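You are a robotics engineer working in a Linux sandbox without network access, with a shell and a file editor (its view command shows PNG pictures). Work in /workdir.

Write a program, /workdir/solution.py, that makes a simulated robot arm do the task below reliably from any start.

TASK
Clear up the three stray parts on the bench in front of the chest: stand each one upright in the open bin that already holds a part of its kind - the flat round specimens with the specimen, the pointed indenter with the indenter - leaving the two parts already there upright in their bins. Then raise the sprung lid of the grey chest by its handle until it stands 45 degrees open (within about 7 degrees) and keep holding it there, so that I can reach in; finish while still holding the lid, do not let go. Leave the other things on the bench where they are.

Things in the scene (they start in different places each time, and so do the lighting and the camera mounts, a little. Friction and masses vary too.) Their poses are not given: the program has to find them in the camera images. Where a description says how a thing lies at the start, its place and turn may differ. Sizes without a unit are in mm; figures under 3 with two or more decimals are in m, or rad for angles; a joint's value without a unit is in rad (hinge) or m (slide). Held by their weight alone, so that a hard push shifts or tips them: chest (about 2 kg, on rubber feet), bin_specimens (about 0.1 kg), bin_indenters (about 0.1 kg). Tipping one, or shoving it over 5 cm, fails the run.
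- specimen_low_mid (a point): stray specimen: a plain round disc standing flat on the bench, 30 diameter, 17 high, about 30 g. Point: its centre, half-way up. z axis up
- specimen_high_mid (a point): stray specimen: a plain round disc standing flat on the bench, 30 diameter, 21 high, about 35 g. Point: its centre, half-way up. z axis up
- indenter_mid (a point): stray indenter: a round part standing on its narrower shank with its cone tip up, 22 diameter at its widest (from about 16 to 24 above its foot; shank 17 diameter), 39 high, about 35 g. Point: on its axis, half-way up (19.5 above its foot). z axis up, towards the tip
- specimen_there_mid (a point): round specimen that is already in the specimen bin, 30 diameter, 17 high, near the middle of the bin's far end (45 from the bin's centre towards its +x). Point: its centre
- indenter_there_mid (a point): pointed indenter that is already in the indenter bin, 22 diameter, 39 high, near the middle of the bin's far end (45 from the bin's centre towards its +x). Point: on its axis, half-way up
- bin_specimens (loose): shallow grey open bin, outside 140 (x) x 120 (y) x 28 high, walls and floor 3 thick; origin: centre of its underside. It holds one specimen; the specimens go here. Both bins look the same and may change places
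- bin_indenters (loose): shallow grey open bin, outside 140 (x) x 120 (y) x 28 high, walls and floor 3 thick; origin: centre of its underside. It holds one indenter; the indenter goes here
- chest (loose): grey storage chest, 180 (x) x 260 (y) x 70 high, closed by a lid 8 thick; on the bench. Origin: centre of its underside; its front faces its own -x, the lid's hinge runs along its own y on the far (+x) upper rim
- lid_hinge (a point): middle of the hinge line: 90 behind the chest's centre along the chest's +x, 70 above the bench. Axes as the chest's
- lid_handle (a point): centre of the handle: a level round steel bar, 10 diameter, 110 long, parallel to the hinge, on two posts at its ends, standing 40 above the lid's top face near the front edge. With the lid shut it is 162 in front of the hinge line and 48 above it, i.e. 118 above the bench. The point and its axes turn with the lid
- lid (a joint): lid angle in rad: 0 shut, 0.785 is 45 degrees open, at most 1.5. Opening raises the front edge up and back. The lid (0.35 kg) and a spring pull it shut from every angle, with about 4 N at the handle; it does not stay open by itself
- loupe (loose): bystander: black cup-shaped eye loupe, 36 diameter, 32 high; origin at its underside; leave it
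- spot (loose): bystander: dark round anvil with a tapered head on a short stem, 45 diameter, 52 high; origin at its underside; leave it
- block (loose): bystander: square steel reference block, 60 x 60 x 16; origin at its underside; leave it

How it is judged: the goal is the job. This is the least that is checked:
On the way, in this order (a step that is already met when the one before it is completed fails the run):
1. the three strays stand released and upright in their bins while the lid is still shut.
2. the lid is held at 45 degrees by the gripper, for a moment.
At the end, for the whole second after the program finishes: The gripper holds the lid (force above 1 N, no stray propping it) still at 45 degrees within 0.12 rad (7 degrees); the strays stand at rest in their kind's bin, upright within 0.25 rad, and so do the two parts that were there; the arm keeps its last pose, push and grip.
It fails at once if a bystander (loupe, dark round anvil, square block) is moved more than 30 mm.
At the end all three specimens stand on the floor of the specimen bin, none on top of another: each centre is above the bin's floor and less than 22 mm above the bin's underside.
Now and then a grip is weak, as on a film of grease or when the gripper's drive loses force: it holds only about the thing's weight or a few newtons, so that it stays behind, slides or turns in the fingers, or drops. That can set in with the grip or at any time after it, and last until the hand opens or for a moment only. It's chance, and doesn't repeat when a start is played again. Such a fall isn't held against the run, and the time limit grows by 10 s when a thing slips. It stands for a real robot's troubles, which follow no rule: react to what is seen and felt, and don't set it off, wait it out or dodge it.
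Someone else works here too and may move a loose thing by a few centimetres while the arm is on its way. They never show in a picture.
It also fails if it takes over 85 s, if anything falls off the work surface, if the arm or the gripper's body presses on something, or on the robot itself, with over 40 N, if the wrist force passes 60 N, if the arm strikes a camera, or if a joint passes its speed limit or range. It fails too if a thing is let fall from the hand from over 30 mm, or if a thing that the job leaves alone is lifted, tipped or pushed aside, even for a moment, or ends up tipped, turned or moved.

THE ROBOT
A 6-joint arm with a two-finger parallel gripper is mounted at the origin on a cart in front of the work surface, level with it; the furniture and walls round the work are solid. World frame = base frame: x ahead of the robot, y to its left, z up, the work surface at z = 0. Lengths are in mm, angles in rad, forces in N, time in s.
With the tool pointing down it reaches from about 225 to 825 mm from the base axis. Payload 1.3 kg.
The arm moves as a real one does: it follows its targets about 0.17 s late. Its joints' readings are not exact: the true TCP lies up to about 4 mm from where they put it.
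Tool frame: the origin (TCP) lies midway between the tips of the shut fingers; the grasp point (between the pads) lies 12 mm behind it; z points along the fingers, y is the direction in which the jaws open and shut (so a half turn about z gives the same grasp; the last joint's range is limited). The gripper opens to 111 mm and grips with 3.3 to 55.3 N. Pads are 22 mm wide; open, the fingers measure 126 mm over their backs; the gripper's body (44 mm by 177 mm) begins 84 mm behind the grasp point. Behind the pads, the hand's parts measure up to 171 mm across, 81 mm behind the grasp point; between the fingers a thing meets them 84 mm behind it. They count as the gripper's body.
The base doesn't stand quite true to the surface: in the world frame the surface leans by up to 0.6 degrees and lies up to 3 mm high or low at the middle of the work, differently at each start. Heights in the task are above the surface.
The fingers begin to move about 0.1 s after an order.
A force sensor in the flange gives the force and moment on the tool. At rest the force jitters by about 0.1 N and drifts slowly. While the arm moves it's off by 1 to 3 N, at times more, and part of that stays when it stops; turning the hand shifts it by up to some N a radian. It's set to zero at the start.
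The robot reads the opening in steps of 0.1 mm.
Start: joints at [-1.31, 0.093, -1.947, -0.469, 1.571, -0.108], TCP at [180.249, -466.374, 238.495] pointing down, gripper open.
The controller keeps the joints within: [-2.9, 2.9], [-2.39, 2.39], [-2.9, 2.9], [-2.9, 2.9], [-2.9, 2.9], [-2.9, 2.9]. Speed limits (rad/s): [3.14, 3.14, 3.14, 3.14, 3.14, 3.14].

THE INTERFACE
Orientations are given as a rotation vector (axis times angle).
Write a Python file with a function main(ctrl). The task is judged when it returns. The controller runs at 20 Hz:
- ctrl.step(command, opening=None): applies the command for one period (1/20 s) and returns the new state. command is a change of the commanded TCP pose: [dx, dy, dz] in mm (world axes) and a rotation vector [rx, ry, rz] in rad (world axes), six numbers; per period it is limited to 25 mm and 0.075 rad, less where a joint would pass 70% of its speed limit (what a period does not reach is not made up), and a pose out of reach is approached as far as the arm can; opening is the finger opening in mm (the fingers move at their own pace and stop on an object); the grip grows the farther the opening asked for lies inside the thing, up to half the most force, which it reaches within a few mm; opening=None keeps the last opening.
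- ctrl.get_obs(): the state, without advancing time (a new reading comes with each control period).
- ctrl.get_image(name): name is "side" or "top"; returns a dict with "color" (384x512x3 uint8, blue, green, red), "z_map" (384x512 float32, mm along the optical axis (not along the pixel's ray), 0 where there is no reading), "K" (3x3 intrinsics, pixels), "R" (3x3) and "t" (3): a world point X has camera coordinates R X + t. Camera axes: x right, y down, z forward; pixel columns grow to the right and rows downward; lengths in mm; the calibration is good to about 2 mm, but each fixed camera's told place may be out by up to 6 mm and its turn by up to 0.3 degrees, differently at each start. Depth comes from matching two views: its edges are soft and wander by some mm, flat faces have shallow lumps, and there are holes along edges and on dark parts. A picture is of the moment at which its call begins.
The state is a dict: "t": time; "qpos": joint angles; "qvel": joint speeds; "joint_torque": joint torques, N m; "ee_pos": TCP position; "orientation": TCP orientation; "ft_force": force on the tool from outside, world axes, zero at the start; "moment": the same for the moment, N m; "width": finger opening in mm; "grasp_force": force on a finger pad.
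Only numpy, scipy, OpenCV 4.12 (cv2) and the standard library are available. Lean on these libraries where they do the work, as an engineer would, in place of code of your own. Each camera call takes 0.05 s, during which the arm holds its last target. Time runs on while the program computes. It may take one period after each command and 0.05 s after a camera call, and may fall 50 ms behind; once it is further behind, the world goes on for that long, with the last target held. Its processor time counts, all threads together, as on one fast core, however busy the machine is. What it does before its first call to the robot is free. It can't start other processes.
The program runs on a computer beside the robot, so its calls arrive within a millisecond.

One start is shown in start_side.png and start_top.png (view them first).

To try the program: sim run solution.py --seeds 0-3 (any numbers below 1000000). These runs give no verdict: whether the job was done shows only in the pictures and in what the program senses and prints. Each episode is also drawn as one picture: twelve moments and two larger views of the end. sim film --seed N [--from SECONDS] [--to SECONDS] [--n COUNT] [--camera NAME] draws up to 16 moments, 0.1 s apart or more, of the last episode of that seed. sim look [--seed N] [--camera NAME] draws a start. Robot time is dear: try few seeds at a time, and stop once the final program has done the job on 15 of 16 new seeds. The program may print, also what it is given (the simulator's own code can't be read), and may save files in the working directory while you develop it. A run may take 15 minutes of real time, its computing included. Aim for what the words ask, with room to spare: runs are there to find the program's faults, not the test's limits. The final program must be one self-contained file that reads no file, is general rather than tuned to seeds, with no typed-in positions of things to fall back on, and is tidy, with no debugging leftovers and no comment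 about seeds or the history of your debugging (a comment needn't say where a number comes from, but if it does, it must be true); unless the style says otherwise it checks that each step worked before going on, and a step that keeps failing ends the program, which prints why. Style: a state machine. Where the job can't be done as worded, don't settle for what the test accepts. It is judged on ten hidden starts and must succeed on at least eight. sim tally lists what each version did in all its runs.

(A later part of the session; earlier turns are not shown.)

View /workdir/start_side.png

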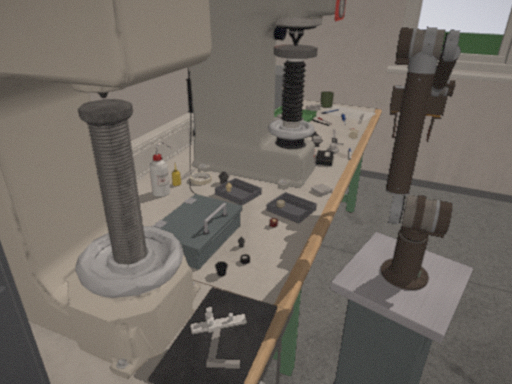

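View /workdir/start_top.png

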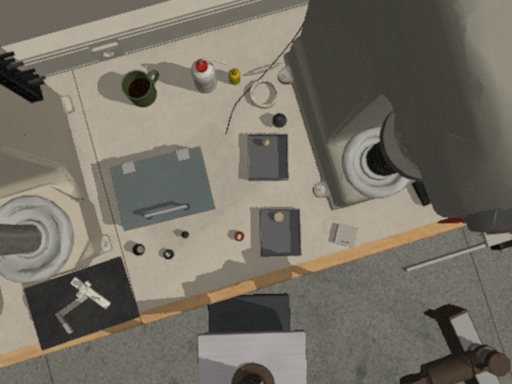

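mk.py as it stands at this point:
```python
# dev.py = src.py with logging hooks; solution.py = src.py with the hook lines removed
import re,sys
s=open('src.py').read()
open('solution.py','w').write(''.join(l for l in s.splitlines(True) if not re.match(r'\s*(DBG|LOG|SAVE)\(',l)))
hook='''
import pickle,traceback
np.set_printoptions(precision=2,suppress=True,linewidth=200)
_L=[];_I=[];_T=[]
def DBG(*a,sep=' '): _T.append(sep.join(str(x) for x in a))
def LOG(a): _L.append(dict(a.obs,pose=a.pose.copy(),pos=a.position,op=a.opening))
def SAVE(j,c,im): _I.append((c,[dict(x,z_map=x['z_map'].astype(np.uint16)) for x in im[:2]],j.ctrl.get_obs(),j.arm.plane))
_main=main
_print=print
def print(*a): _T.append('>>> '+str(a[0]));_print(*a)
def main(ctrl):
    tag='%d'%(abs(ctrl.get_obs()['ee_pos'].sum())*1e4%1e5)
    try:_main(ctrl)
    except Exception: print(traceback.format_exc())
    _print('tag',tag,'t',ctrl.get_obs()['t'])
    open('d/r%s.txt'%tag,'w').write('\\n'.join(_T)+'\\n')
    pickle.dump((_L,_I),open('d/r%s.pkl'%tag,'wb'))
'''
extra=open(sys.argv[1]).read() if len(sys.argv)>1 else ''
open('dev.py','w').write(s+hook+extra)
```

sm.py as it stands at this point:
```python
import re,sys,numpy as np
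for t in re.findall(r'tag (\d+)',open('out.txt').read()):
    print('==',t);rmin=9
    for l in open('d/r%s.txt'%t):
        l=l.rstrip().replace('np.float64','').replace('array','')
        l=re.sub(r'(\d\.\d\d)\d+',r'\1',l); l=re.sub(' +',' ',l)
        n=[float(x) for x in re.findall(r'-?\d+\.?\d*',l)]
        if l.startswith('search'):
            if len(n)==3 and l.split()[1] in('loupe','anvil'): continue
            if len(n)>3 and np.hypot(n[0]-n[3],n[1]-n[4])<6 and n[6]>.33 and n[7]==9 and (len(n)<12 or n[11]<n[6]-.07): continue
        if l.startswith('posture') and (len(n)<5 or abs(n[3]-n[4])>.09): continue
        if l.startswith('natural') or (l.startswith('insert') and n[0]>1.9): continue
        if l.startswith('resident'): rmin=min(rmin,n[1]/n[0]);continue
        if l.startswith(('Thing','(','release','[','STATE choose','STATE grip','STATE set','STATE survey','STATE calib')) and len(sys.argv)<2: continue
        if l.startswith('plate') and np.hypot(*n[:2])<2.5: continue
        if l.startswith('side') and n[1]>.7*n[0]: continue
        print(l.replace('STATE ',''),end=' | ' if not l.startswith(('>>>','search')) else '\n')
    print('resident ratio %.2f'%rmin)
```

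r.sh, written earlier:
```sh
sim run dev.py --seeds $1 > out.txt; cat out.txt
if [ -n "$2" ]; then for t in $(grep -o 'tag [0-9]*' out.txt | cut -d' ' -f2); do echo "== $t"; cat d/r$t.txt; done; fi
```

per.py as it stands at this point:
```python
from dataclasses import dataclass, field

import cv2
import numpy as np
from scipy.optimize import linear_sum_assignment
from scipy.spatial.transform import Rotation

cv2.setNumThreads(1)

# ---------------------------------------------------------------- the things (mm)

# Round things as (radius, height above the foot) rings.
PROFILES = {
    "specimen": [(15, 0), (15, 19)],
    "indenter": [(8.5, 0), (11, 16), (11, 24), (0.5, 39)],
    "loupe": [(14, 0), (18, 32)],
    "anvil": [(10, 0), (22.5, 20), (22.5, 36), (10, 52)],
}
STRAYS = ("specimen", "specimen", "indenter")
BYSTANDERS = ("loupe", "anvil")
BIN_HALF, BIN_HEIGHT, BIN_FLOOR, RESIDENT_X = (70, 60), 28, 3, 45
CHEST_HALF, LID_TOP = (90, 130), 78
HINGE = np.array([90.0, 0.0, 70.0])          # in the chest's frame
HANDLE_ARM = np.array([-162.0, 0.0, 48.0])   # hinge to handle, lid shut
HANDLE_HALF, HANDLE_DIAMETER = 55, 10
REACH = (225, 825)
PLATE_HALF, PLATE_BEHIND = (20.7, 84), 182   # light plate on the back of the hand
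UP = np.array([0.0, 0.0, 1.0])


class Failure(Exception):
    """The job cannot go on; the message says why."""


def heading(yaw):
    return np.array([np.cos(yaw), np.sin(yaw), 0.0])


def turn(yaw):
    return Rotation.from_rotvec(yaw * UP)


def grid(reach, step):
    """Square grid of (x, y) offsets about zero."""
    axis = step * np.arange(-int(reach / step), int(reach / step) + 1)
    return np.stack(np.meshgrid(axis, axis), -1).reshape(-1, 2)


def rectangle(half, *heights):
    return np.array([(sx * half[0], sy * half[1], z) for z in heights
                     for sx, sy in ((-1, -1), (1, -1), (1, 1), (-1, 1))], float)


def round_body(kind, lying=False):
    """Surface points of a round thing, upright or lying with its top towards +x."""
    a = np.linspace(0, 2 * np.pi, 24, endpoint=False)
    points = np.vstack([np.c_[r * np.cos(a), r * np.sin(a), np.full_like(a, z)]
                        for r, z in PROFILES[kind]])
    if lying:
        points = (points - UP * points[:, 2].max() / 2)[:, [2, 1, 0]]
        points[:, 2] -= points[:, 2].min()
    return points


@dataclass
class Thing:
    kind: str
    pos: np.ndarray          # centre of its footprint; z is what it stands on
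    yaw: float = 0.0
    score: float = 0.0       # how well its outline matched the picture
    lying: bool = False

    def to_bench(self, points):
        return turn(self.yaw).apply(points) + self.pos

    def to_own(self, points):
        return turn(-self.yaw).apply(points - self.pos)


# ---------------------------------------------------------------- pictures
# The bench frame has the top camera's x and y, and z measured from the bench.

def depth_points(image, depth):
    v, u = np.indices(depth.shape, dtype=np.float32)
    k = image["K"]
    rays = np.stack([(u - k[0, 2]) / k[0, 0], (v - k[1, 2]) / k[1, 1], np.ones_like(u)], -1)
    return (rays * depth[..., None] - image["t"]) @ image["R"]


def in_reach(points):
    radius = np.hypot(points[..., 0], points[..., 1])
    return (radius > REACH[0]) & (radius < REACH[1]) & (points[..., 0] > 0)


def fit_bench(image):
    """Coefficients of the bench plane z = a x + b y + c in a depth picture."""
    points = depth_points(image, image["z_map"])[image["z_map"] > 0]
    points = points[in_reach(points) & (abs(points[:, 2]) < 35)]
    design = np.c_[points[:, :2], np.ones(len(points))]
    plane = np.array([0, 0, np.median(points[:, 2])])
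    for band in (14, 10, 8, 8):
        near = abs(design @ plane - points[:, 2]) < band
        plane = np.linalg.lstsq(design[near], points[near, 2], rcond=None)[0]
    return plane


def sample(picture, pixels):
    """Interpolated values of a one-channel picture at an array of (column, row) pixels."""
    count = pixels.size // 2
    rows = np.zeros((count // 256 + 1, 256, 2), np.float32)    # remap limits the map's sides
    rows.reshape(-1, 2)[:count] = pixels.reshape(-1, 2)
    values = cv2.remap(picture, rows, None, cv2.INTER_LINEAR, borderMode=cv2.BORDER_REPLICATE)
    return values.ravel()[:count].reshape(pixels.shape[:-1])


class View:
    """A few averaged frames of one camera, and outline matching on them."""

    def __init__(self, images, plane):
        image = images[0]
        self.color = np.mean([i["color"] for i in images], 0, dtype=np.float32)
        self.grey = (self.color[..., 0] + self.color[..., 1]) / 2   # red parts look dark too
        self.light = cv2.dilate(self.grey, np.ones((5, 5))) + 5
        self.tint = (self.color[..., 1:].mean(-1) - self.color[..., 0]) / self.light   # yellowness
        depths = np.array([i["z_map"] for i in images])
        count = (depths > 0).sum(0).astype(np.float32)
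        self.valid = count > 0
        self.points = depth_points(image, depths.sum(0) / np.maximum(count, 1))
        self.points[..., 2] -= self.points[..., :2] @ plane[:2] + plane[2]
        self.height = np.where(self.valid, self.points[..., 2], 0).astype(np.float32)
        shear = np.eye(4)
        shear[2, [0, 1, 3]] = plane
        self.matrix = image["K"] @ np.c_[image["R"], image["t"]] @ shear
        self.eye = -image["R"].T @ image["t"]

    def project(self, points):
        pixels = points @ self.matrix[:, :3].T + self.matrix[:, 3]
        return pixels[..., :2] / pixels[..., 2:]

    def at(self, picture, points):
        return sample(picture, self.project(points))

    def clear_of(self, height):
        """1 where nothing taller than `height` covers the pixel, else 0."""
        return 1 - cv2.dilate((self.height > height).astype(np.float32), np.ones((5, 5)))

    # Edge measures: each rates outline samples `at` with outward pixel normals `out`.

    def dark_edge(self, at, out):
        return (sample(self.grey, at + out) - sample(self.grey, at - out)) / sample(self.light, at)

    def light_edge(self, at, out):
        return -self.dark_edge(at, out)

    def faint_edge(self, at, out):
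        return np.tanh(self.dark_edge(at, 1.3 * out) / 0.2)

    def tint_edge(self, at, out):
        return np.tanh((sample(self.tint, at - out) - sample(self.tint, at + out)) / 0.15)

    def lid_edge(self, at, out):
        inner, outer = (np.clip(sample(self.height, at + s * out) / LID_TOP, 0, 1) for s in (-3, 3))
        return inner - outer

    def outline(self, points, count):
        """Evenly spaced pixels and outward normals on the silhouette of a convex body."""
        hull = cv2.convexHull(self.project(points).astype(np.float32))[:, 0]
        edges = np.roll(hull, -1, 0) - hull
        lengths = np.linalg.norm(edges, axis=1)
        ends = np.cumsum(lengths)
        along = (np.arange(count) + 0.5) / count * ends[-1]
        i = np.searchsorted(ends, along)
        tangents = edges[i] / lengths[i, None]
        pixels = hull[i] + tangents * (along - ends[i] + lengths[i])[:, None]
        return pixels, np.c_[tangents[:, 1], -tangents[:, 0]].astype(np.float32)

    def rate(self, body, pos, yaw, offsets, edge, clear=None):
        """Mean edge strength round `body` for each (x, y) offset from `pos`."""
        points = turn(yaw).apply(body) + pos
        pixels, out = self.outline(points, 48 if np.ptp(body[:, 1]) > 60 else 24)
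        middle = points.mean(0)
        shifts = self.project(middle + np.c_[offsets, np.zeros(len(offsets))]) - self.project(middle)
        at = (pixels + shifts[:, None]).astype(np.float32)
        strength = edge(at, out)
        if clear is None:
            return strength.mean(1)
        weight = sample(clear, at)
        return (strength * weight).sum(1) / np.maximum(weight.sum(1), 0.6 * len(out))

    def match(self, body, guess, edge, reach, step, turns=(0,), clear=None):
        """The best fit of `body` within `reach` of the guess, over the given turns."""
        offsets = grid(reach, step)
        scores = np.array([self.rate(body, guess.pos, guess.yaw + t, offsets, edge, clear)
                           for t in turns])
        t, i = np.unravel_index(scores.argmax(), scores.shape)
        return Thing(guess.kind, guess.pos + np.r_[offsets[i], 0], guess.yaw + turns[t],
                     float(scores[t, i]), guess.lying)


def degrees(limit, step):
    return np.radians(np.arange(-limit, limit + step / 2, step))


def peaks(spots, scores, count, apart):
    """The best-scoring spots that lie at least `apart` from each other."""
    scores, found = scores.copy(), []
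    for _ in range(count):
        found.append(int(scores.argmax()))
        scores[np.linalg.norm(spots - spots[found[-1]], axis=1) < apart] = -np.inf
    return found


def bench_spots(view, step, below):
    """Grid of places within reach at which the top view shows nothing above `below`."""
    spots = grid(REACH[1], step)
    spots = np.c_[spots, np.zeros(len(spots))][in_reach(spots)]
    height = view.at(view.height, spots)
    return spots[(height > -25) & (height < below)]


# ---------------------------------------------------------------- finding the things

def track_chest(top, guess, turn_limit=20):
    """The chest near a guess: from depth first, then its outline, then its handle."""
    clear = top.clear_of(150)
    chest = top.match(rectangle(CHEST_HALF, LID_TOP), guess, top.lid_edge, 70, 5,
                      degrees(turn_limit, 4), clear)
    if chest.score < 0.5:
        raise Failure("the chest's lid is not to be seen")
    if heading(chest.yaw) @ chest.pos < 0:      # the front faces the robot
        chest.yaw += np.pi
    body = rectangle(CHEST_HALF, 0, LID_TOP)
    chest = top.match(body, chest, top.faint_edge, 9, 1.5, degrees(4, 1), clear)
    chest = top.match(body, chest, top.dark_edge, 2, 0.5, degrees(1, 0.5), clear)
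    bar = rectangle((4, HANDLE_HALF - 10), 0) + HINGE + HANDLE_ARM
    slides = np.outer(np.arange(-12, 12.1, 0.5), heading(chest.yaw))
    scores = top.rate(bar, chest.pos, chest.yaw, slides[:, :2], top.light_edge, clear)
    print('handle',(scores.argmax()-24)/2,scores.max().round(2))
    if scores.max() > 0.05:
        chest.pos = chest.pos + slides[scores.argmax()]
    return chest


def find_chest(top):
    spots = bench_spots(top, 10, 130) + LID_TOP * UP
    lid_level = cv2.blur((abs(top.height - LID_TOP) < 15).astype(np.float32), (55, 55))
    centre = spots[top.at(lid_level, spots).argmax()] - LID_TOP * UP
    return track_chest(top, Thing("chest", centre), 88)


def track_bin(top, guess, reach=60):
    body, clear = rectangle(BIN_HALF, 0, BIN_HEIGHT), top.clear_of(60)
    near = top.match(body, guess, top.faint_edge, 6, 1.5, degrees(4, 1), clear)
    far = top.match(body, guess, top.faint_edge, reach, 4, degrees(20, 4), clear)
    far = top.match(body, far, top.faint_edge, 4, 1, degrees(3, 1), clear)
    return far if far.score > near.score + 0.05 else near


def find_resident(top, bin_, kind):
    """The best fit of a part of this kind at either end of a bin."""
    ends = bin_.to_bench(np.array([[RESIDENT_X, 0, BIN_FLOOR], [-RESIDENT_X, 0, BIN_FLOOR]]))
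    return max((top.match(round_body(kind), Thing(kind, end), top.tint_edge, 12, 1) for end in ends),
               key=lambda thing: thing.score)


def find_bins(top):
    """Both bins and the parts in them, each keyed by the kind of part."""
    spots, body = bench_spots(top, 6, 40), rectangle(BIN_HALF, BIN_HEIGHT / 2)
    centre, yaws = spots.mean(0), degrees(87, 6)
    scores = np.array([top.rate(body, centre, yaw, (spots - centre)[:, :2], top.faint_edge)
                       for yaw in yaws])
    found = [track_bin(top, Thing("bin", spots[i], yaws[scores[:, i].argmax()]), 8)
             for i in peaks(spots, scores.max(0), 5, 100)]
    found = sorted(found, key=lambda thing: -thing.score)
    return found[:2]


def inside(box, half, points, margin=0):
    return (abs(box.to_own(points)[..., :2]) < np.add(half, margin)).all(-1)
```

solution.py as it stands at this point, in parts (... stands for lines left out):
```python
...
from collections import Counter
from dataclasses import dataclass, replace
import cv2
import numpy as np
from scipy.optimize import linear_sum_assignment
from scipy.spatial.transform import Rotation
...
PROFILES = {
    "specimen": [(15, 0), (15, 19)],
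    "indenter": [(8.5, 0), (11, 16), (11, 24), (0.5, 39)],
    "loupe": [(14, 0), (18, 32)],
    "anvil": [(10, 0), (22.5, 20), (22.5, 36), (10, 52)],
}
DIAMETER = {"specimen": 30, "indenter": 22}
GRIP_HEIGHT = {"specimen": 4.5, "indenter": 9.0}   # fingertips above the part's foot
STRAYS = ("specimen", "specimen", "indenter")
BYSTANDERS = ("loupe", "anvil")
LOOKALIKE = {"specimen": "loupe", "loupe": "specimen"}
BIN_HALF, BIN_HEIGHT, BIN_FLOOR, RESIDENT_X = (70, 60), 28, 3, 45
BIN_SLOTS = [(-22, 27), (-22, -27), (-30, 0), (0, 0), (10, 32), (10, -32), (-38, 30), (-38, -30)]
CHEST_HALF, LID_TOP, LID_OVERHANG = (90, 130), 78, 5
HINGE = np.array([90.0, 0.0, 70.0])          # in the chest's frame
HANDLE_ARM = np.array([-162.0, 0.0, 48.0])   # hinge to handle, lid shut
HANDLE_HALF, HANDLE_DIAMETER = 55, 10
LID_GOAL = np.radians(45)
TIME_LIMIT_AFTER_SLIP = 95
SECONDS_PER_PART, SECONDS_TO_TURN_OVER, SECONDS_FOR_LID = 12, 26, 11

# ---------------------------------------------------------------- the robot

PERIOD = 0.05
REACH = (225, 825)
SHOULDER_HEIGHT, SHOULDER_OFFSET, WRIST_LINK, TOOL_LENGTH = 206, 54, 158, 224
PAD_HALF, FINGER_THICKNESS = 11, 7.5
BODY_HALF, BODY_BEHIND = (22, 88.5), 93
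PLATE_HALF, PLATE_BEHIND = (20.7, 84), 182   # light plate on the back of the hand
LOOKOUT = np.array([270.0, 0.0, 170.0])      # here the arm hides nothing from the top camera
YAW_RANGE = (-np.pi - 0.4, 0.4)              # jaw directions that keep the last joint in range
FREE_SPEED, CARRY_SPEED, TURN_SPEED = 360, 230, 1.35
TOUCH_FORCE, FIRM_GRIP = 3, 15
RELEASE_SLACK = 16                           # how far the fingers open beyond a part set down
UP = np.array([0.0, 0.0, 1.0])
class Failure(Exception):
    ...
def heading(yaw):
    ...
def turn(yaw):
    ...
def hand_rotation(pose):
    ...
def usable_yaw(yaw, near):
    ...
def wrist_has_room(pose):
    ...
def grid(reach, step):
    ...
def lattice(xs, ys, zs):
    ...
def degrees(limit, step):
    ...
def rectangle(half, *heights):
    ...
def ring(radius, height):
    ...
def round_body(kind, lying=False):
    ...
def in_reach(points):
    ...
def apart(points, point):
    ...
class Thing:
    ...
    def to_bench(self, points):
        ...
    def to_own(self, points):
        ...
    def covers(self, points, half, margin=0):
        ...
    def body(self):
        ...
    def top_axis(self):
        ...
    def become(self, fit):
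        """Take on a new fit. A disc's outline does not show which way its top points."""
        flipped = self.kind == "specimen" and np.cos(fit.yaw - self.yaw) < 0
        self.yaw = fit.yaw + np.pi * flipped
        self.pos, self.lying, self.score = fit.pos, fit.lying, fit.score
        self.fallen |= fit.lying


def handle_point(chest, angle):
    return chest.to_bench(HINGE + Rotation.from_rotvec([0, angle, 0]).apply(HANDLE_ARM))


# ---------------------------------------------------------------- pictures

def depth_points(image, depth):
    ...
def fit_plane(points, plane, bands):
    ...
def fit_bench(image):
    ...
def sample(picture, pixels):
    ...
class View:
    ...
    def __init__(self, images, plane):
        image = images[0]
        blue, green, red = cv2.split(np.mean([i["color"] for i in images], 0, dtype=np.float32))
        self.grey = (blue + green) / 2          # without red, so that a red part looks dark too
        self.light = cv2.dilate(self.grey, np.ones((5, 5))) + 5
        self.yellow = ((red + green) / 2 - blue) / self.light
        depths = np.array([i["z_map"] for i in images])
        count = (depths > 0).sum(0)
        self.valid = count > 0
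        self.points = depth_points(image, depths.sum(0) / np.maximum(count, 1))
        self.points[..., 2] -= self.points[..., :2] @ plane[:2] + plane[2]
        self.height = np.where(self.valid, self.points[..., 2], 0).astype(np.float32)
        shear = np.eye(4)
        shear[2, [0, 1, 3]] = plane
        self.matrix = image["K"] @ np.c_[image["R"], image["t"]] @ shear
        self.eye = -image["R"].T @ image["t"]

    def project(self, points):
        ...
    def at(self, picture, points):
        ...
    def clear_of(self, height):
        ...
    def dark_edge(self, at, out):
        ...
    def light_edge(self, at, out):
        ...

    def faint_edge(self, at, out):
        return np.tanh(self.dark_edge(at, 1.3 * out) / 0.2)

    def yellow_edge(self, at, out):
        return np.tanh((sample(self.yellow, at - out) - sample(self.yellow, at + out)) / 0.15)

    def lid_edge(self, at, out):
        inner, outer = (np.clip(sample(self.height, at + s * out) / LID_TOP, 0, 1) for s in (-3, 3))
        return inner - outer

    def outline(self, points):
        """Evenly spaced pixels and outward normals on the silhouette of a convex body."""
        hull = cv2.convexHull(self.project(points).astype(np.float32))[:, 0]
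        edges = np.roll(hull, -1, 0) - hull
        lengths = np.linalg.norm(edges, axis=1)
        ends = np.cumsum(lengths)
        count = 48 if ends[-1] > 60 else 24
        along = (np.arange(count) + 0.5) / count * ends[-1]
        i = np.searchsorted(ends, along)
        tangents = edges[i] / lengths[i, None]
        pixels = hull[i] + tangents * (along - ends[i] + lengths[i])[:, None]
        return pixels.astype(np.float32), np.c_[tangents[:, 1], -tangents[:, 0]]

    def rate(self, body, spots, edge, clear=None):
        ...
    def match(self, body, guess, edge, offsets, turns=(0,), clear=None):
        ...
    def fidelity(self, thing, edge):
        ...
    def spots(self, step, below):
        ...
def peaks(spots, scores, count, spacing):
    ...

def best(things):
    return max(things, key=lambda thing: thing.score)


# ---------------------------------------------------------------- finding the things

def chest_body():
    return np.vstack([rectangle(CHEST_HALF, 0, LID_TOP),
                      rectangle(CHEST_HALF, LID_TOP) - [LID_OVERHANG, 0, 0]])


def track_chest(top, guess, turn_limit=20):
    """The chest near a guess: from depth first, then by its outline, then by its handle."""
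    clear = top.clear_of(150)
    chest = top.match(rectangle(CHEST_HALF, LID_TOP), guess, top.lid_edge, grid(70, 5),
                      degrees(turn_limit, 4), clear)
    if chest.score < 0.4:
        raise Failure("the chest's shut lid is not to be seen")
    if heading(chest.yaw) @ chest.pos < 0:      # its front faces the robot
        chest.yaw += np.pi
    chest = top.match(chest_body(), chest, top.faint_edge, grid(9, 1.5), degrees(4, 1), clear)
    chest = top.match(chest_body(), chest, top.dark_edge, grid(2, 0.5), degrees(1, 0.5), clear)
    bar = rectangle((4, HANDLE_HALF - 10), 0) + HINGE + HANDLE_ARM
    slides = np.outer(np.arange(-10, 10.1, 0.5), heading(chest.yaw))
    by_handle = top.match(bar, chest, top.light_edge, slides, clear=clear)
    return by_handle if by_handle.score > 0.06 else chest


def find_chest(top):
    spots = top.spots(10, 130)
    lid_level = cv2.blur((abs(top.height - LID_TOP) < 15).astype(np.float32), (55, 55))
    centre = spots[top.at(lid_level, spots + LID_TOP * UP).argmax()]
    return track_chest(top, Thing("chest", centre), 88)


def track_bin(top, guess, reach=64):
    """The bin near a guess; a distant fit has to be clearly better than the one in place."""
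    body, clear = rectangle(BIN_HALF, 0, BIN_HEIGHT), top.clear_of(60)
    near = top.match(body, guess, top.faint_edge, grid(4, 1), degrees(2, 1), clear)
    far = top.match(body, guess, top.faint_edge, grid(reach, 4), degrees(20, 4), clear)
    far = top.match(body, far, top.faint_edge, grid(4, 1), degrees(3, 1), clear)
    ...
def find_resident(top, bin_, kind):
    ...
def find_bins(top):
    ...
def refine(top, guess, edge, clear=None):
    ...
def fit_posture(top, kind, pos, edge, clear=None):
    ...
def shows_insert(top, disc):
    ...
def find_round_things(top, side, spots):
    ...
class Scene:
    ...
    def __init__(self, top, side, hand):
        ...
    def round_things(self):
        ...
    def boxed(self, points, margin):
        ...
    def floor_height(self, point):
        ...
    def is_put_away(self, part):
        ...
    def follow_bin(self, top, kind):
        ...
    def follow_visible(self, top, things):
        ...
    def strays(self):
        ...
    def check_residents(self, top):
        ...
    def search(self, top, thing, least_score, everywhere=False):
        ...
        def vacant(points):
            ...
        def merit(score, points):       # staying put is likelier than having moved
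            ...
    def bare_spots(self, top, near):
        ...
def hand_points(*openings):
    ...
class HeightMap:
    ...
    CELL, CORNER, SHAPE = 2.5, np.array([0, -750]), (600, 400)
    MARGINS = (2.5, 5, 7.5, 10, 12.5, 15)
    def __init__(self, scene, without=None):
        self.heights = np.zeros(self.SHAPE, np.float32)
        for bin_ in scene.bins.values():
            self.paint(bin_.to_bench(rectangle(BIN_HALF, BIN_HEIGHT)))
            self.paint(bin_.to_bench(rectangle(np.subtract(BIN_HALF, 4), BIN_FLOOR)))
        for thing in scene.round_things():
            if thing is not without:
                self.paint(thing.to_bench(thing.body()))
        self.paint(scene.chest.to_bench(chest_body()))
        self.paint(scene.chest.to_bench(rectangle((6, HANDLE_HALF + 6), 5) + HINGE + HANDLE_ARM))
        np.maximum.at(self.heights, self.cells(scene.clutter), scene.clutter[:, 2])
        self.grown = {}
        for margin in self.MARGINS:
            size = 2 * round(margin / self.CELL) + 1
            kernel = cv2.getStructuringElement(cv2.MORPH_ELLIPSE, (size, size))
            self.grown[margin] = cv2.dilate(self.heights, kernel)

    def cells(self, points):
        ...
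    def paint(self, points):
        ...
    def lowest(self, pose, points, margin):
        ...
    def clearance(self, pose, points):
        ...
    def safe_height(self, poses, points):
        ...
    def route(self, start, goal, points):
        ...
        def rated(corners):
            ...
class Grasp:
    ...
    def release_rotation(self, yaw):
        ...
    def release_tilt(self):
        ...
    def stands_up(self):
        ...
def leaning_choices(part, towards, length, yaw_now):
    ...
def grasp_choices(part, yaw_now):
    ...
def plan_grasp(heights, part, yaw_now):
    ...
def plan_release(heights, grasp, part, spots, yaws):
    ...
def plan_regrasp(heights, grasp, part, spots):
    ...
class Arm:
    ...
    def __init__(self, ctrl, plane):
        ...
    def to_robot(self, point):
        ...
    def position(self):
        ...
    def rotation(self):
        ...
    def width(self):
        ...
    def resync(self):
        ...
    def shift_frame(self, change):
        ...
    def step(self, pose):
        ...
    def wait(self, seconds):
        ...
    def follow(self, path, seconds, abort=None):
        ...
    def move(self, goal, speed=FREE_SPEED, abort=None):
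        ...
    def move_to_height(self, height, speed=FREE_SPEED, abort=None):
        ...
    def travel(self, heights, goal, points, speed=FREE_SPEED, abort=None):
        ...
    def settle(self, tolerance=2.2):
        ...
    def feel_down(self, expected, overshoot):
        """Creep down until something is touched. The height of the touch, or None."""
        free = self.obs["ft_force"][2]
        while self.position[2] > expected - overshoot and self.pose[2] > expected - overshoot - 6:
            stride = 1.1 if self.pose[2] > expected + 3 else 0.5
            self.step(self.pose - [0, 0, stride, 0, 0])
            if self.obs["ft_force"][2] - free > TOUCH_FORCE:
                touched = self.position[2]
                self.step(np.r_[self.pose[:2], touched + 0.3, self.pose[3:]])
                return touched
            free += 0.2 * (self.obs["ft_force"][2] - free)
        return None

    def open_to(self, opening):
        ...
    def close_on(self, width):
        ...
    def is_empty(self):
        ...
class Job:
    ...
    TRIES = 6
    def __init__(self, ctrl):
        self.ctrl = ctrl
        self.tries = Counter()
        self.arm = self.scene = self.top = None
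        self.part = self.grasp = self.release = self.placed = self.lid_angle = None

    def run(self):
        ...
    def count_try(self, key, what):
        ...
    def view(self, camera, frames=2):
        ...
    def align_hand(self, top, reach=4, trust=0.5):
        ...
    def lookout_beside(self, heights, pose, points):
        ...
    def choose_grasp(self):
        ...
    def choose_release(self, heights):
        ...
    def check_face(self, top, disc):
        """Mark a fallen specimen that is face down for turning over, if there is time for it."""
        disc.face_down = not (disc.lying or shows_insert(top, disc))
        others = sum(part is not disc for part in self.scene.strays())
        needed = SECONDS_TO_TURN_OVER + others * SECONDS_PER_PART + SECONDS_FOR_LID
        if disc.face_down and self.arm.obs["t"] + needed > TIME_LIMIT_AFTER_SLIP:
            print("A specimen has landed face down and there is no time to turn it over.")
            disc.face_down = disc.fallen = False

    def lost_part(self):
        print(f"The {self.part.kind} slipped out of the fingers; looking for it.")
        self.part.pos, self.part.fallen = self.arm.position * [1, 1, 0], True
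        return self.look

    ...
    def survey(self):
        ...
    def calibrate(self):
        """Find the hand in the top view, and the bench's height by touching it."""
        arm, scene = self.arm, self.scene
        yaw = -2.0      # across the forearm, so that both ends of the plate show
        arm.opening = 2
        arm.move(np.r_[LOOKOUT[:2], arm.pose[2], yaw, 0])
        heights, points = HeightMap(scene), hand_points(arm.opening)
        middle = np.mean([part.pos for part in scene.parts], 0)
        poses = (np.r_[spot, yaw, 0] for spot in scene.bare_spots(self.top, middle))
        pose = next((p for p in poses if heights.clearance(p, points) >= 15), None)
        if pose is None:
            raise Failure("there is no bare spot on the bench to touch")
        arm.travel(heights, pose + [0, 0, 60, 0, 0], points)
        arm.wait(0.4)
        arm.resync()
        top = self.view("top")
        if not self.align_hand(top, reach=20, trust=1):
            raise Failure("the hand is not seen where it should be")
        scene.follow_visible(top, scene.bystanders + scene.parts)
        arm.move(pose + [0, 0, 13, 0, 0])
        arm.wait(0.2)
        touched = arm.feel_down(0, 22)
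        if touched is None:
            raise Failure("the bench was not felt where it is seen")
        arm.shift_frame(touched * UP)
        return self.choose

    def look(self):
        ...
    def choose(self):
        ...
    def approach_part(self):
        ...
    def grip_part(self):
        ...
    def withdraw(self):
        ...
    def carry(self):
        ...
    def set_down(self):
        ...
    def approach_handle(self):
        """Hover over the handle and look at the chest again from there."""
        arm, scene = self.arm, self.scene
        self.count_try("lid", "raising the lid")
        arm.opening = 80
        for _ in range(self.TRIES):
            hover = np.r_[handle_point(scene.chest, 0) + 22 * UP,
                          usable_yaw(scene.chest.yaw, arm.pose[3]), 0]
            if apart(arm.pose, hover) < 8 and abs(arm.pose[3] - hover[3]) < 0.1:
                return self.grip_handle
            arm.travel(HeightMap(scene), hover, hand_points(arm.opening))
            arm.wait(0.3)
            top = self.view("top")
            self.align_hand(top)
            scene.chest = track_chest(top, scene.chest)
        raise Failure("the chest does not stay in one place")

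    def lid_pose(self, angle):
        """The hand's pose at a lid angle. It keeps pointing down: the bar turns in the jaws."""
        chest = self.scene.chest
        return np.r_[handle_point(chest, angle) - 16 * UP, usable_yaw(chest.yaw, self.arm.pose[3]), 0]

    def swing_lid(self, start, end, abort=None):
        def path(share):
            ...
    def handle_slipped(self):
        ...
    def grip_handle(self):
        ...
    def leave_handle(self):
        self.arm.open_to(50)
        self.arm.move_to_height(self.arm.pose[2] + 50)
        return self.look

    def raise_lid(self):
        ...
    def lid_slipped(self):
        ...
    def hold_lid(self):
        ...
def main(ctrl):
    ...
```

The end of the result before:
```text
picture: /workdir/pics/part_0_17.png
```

```bash
cd /workdir; python3 - <<'E'
s=open('src.py').read()
def rep(a,b):
    global s
    assert s.count(a)==1,a
    s=s.replace(a,b)
def between(a,b,new):
    global s
    i=s.index(a);j=s.index(b,i);s=s[:i]+new+s[j:]
rep("TIME_LIMIT_AFTER_SLIP = 95\n","TIME_LIMIT, TIME_LIMIT_AFTER_SLIP = 85, 95\n")
rep("needed > TIME_LIMIT_AFTER_SLIP:","needed > self.time_limit:")
rep("        self.tries = Counter()\n","        self.tries, self.time_limit = Counter(), TIME_LIMIT\n")
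rep("self.arm.position * [1, 1, 0], True\n","self.arm.position * [1, 1, 0], True\n        self.time_limit = TIME_LIMIT_AFTER_SLIP\n")
between("        arm.opening = 80\n","    def lid_pose",'''        arm.opening = 80
        for _ in range(self.TRIES):
            chest = scene.chest
            arm.travel(HeightMap(scene), self.lid_pose(0) + [0, 0, 38, 0, 0], hand_points(arm.opening))
            arm.wait(0.3)
            top = self.view("top")
            self.align_hand(top)
            scene.chest = track_chest(top, chest)
            DBG('chest', scene.chest.pos - chest.pos, scene.chest.yaw - chest.yaw, scene.chest.score)
            if apart(arm.pose, self.lid_pose(0)) < 8 and abs(scene.chest.yaw - chest.yaw) < 0.1:
                return self.grip_handle
        raise Failure("the chest does not stay in one place")

''')
rep('''        self.arm.move_to_height(self.arm.pose[2] + 50)
        return self.look
''','''        self.arm.move_to_height(self.arm.pose[2] + 50)
        return self.approach_handle
''')
open('src.py','w').write(s)
E
sed -i '/^TIME_LIMIT_AFTER/d' inj_f.py
cat > pk.py <<'E'
import pickle,re,numpy as np
np.set_printoptions(precision=2,suppress=True)
for t in re.findall(r'tag (\d+)',open('out.txt').read()):
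    L,I=pickle.load(open('d/r%s.pkl'%t,'rb'))
    F=np.array([l['ft_force'] for l in L]);V=np.array([l['qvel'] for l in L]);Q=np.array([l['qpos'] for l in L]);T=np.array([l['t'] for l in L])
    i=np.linalg.norm(F,axis=1).argmax();j=abs(V).max(1).argmax()
    print(t,'F',T[i],F[i],'V',T[j],V[j],'q',Q.min(0),Q.max(0))
E
python3 mk.py inj_f.py; sh r.sh 17; python3 sm.py; python3 pk.py
```

```text
seed 17: ran (68.53 s, 2.88 s of it while the program computed)
  peaks (forces smoothed over 0.04 s; joint_speed as a share of its limit): {'wrist_N': 27.9, 'joint_speed': 0.63}
  printed:
    A specimen has landed face down and there is no time to turn it over.
    The handle slipped in the fingers; taking hold again.
    Done: the parts are in their bins and the lid is held at 45 degrees.
    tag 64522 t 67.175
seed 17 drawn, picture: /workdir/pics/film_39_17.png
1 run
== 64522
plate [ 6. -4. 0.] 0.34 | touch 8.56 [440. 80. 0. -2. 0.] | approach_part 5.89 | grip 29.2 27.61 [ 0.41 -0.73 -1.57] | carry 12.07 | set 12.21 12.64 29.2 | look 16.57 | search specimen [410. -20. 0.] [(([406. , -19.5, 0. ]), 0.48, (-1.7))]
insert 0.57 | approach_part 17.91 | grip 20.3 27.64 [ 1. -0.48 -0.24] | carry 22.54 | set 11.43 12.0 20.3 | look 26.64 | search specimen [406. -19.5 0. ] [(([405.5, -19.5, 0. ]), 0.48, (-1.79))]
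insert 0.58 | approach_part 28.03 | search specimen [405.5 -19.5 0. ] [(([406. , -19.5, 0. ]), 0.48, (-1.7))]
grip 29.2 27.63 [-0.02 -0.57 -1.47] | carry 33.16 | set 14.58 15.77 29.2 | look 37.91 | insert 1.02 | >>> A specimen has landed face down and there is no time to turn it over.
insert 1.02 | approach_part 39.83 | grip 29.30 27.64 [ 1.06 -0.43 -0.27] | carry 44.64 | set 8.56 7.5 29.30 | look 49.74 | insert 1.04 | approach_handle 51.67 | chest [19.01 0.26 0. ] 0.03 0.11 | chest [-13. -0.5 0. ] -0.06 0.12 | chest [-0.5 0. 0. ] 3.46e-18 0.12 | raise_lid 56.98 | lid_slipped 58.98 | >>> The handle slipped in the fingers; taking hold again.
leave_handle 59.58 | approach_handle 60.52 | chest [ 1. -1.67 0. ] 0.04 0.14 | raise_lid 63.42 | hold_lid 66.22 | lid 45.22 389 27.63 9.3 | >>> Done: the parts are in their bins and the lid is held at 45 degrees.
resident ratio 0.97
64522 F 6.0917 [-14.77  -1.52  21.34] V 8.675 [ 0.37  0.59  1.42  1.98 -0.52  0.56] q [-1.31 -0.59 -2.58 -1.38  0.83 -2.22] [ 0.53  0.79 -1.46  0.12  2.32  0.49]
```

```bash
cd /workdir; cat > t7.py <<'E'
from dev import *
import pickle,sys,builtins
L,I=pickle.load(open('d/r%s.pkl'%sys.argv[1],'rb'))
V=[x for x in I if x[0]=='top']
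ch=find_chest(View(V[0][1],V[0][3]));T=[]
for x in [V[0]]+[x for x in V if x[2]['t']>float(sys.argv[2])][:-1]:
    top=View(x[1],x[3]);ch=track_chest(top,ch);builtins.print(ch)
    im=np.mean([m['color'] for m in x[1]],0);im[top.clear_of(150)<.5]*=[1,1,2];im=cv2.resize(im.clip(0,255).astype(np.uint8),None,fx=4,fy=4,interpolation=2)
    def draw(P,c):
        h=cv2.convexHull(top.project(P).astype(np.float32));cv2.polylines(im,[((h*4+1.5)*16).astype(np.int32)],True,c,1,cv2.LINE_AA,4)
    draw(ch.to_bench(chest_body()),(0,255,0));draw(ch.to_bench(rectangle((5,55),118)+[-72,0,0]),(0,0,255))
    u,v=(top.project(ch.pos+78*UP)*4).astype(int);T.append(im[v-200:v+220,u-240:u+240])
T+=[T[0]*0]*(-len(T)%3)
cv2.imwrite('pics/m.png',np.vstack([np.hstack(T[k:k+3]) for k in range(0,len(T),3)]))
E
python3 t7.py 64522 50
```

View /workdir/pics/m.png

```text
Thing(kind='chest', pos=array([595.  , 262.43,   0.  ]), yaw=np.float64(0.008726646259971644), lying=False, score=0.23419971764087677, fallen=False, face_down=False)
Thing(kind='chest', pos=array([595. , 262.4,   0. ]), yaw=np.float64(0.008726646259971644), lying=False, score=0.2323065549135208, fallen=False, face_down=False)
Thing(kind='chest', pos=array([614.01, 262.66,   0.  ]), yaw=np.float64(0.043633231299858244), lying=False, score=0.11619886010885239, fallen=False, face_down=False)
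Thing(kind='chest', pos=array([601.51, 262.16,   0.  ]), yaw=np.float64(-0.026179938779914938), lying=False, score=0.12100707739591599, fallen=False, face_down=False)
Thing(kind='chest', pos=array([600.51, 262.16,   0.  ]), yaw=np.float64(-0.017453292519943292), lying=False, score=0.12240002304315567, fallen=False, face_down=False)
Thing(kind='chest', pos=array([602.01, 259.5 ,   0.  ]), yaw=np.float64(0.026179938779914945), lying=False, score=0.15046942234039307, fallen=False, face_down=False)
```

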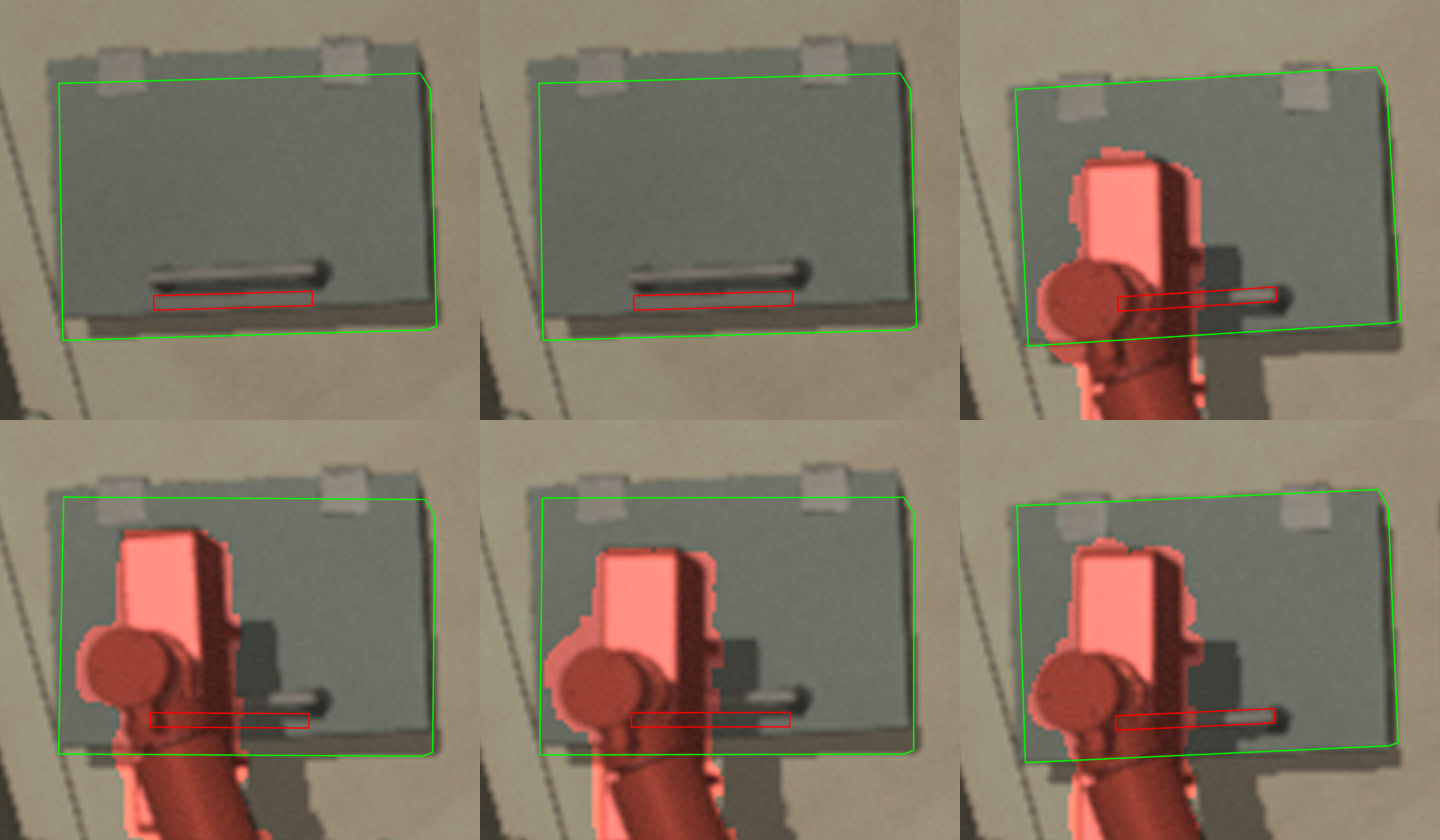

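```bash
cd /workdir; python3 - <<'E'
s=open('src.py').read()
def rep(a,b):
    global s
    assert s.count(a)==1,a
    s=s.replace(a,b)
def between(a,b,new):
    global s
    i=s.index(a);j=s.index(b,i);s=s[:i]+new+s[j:]
rep('''        blue, green, red = cv2.split(np.mean([i["color"] for i in images], 0, dtype=np.float32))
''','''        self.color = np.mean([i["color"] for i in images], 0, dtype=np.float32)
        blue, green, red = cv2.split(self.color)
''')
between("    def lid_edge","    def outline",'''    @staticmethod
    def region_edge(region, width):
        """An edge measure for a picture that is 1 on a thing and 0 beside it."""
        return lambda at, out: sample(region, at - width * out) - sample(region, at + width * out)

''')
between("def chest_body","def find_chest",'''def track_chest(top, guess, turn_limit=20):
    """The chest near a guess: from depth first, then by the lid's colour, then by its handle."""
    clear, lid = top.clear_of(150), lid_outline()
    raised = np.clip(top.height / LID_TOP, 0, 1)
    chest = top.match(lid, guess, top.region_edge(raised, 3), grid(70, 5),
                      degrees(turn_limit, 4), clear)
    if chest.score < 0.4:
        raise Failure("the chest's shut lid is not to be seen")
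    if heading(chest.yaw) @ chest.pos < 0:      # its front faces the robot
        chest.yaw += np.pi
    inner = chest.to_bench(lattice(np.arange(-40, 61, 10), np.arange(-110, 111, 10), [LID_TOP]))
    inner = inner[top.at(clear, inner) > 0.5]
    color = np.median([top.at(channel, inner) for channel in cv2.split(top.color)], 1)
    unlike = np.linalg.norm(top.color - color.astype(np.float32), axis=-1) / np.linalg.norm(color)
    edge = top.region_edge((np.exp(-(unlike / 0.13) ** 2) + raised).astype(np.float32), 1.2)
    chest = top.match(lid, chest, edge, grid(12, 1.5), degrees(5, 1), clear)
    chest = top.match(lid, chest, edge, grid(1.5, 0.5), degrees(1, 0.5), clear)
    bar = rectangle((4, HANDLE_HALF - 10), 0) + HINGE + HANDLE_ARM
    slides = np.outer(np.arange(-4, 4.1, 0.5), heading(chest.yaw))
    by_handle = top.match(bar, chest, top.light_edge, slides, clear=clear)
    DBG('handle', chest.to_own(by_handle.pos)[0], by_handle.score, chest.score)
    return by_handle if by_handle.score > 0.06 else chest


''')
rep('''def handle_point(''','''def lid_outline():
    return lattice([-CHEST_HALF[0] - LID_OVERHANG, CHEST_HALF[0]], [-CHEST_HALF[1], CHEST_HALF[1]],
                   [LID_TOP])


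def handle_point(''')
rep("scene.chest.to_bench(chest_body())","scene.chest.to_bench(lid_outline())")
rep("        arm.move(pose + [0, 0, 13, 0, 0])\n        arm.wait(0.2)\n        touched = arm.feel_down(0, 22)","        arm.move(pose + [0, 0, 19, 0, 0])\n        arm.wait(0.2)\n        touched = arm.feel_down(0, 22)")
rep("stride = 1.1 if self.pose[2] > expected + 3 else 0.5","stride = 0.9 if self.pose[2] > expected + 3 else 0.6")
open('src.py','w').write(s)
E
python3 mk.py; python3 t7.py 64522 50; cat > t8.py <<'E'
from dev import *
import dev,pickle,glob,builtins
for f in sorted(glob.glob('d/g*')):
    D=pickle.load(open(f,'rb'));pl=fit_bench(D['top'][0]);ch=find_chest(View(D['top'][:3],pl));builtins.print(ch.pos,round(ch.yaw,3),dev._T[-1][:60])
for f in glob.glob('d/r*.pkl'):
    L,I=pickle.load(open(f,'rb'));V=[x for x in I if x[0]=='top'];c0=find_chest(View(V[0][1],V[0][3]));o=[dev._T[-1][:12]]
    for x in V[-5:-1]:
        c=track_chest(View(x[1],x[3]),c0);o.append((np.r_[c0.to_own(c.pos)[:2],np.degrees(c.yaw-c0.yaw)].round(1),dev._T[-1][6:12]))
    builtins.print(f,*o)
E
python3 t8.py
```

View /workdir/pics/m.png

```text
Thing(kind='chest', pos=array([614. , 266.5,   0. ]), yaw=np.float64(0.03490658503988659), lying=False, score=0.192066952586174, fallen=False, face_down=False)
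[647.98 302.76   0.  ] 0.175 handle 1.5000000000000555 0.28338900208473206 1.181190252304
[623.96 264.58   0.  ] -0.209 handle 1.9999999999999694 0.19444745779037476 1.271231532096
[630.99 276.17   0.  ] 0.113 handle 1.5000000000000406 0.2196611911058426 1.1233834028244
[604.49 245.34   0.  ] -0.105 handle 1.5000000000000082 0.23975087702274323 1.108651518821
[650.54 189.7    0.  ] -0.41 handle -0.4999999999999765 0.20225661993026733 1.10341274738
[646.49 230.15   0.  ] 0.148 handle 1.0000000000000235 0.32575276494026184 1.095620512962
[656.5  265.53   0.  ] 0.017 handle 1.5000000000000195 0.15616624057292938 1.179106831550
[627.45 228.55   0.  ] -0.227 handle 2.0000000000000506 0.2750297784805298 1.1682095527648
[592.   232.53   0.  ] 0.026 handle 1.0000000000000435 0.10766825079917908 1.191047072410
[556.48 175.3    0.  ] -0.201 handle 1.0000000000000568 0.1947784423828125 1.2419737577438
[582.49 251.4    0.  ] -0.105 handle 1.0000000000000064 0.1145625039935112 1.2643887996673
[650.46 187.08   0.  ] -0.209 handle 1.9999999999999694 0.18021462857723236 1.217247724533
[612.5 241.5   0. ] -0.113 handle 0.0 0.22235137224197388 1.0359448194503784
[610.5  223.56   0.  ] -0.113 handle -0.5000000000000523 0.18017546832561493 1.05214989185
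[613.99 182.35   0.  ] -0.148 handle 1.0000000000000235 0.15755480527877808 1.061153292655
[611.99 221.17   0.  ] 0.113 handle 1.5000000000000406 0.2621971666812897 1.0678439140319
d/r58493.pkl handle 1.000 (array([ 0.6, -0.4,  0.5]), ' 2.499') (array([ 0.2, -0.8,  0. ]), ' 1.499') (array([ 0. , -0.4,  0. ]), ' 1.499') (array([0.4, 0.1, 0. ]), ' 2.000')
d/r38508.pkl handle 1.500 (array([-0.1, -0.3, -0.5]), ' 1.499') (array([-0.1, -0.3, -0.5]), ' 1.499') (array([-0.1, -0.3, -0.5]), ' 1.499') (array([ 0. ,  0.2, -0.5]), ' 1.499')
d/r64522.pkl handle 0.0 0 (array([-0. , -0.5,  0.5]), ' -0.50') (array([ 0.5, -0.5,  0. ]), ' 0.500') (array([0.5, 0. , 0. ]), ' 0.999') (array([-12.6,  -2.1,   0. ]), ' -0.50')
d/r31265.pkl handle -0.49 (array([0.3, 0.3, 0. ]), ' 1.000') (array([-0. ,  0.2, -0.5]), ' -0.50') (array([0.4, 0.1, 0. ]), ' 1.500') (array([ 0. , -0.2,  0. ]), ' 0.499')
d/r64306.pkl handle 1.999 (array([ 0. ,  0. , -0.5]), ' 1.500') (array([-0. , -0.5, -0.5]), ' 1.500') (array([ 0. ,  0.5, -0.5]), ' 1.500') (array([ 0. ,  0.5, -0.5]), ' 1.500')
Traceback (most recent call last):
  File "/workdir/t7.py", line 11, in <module>
    draw(ch.to_bench(chest_body()),(0,255,0));draw(ch.to_bench(rectangle((5,55),118)+[-72,0,0]),(0,0,255))
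                     ^^^^^^^^^^
NameError: name 'chest_body' is not defined
```

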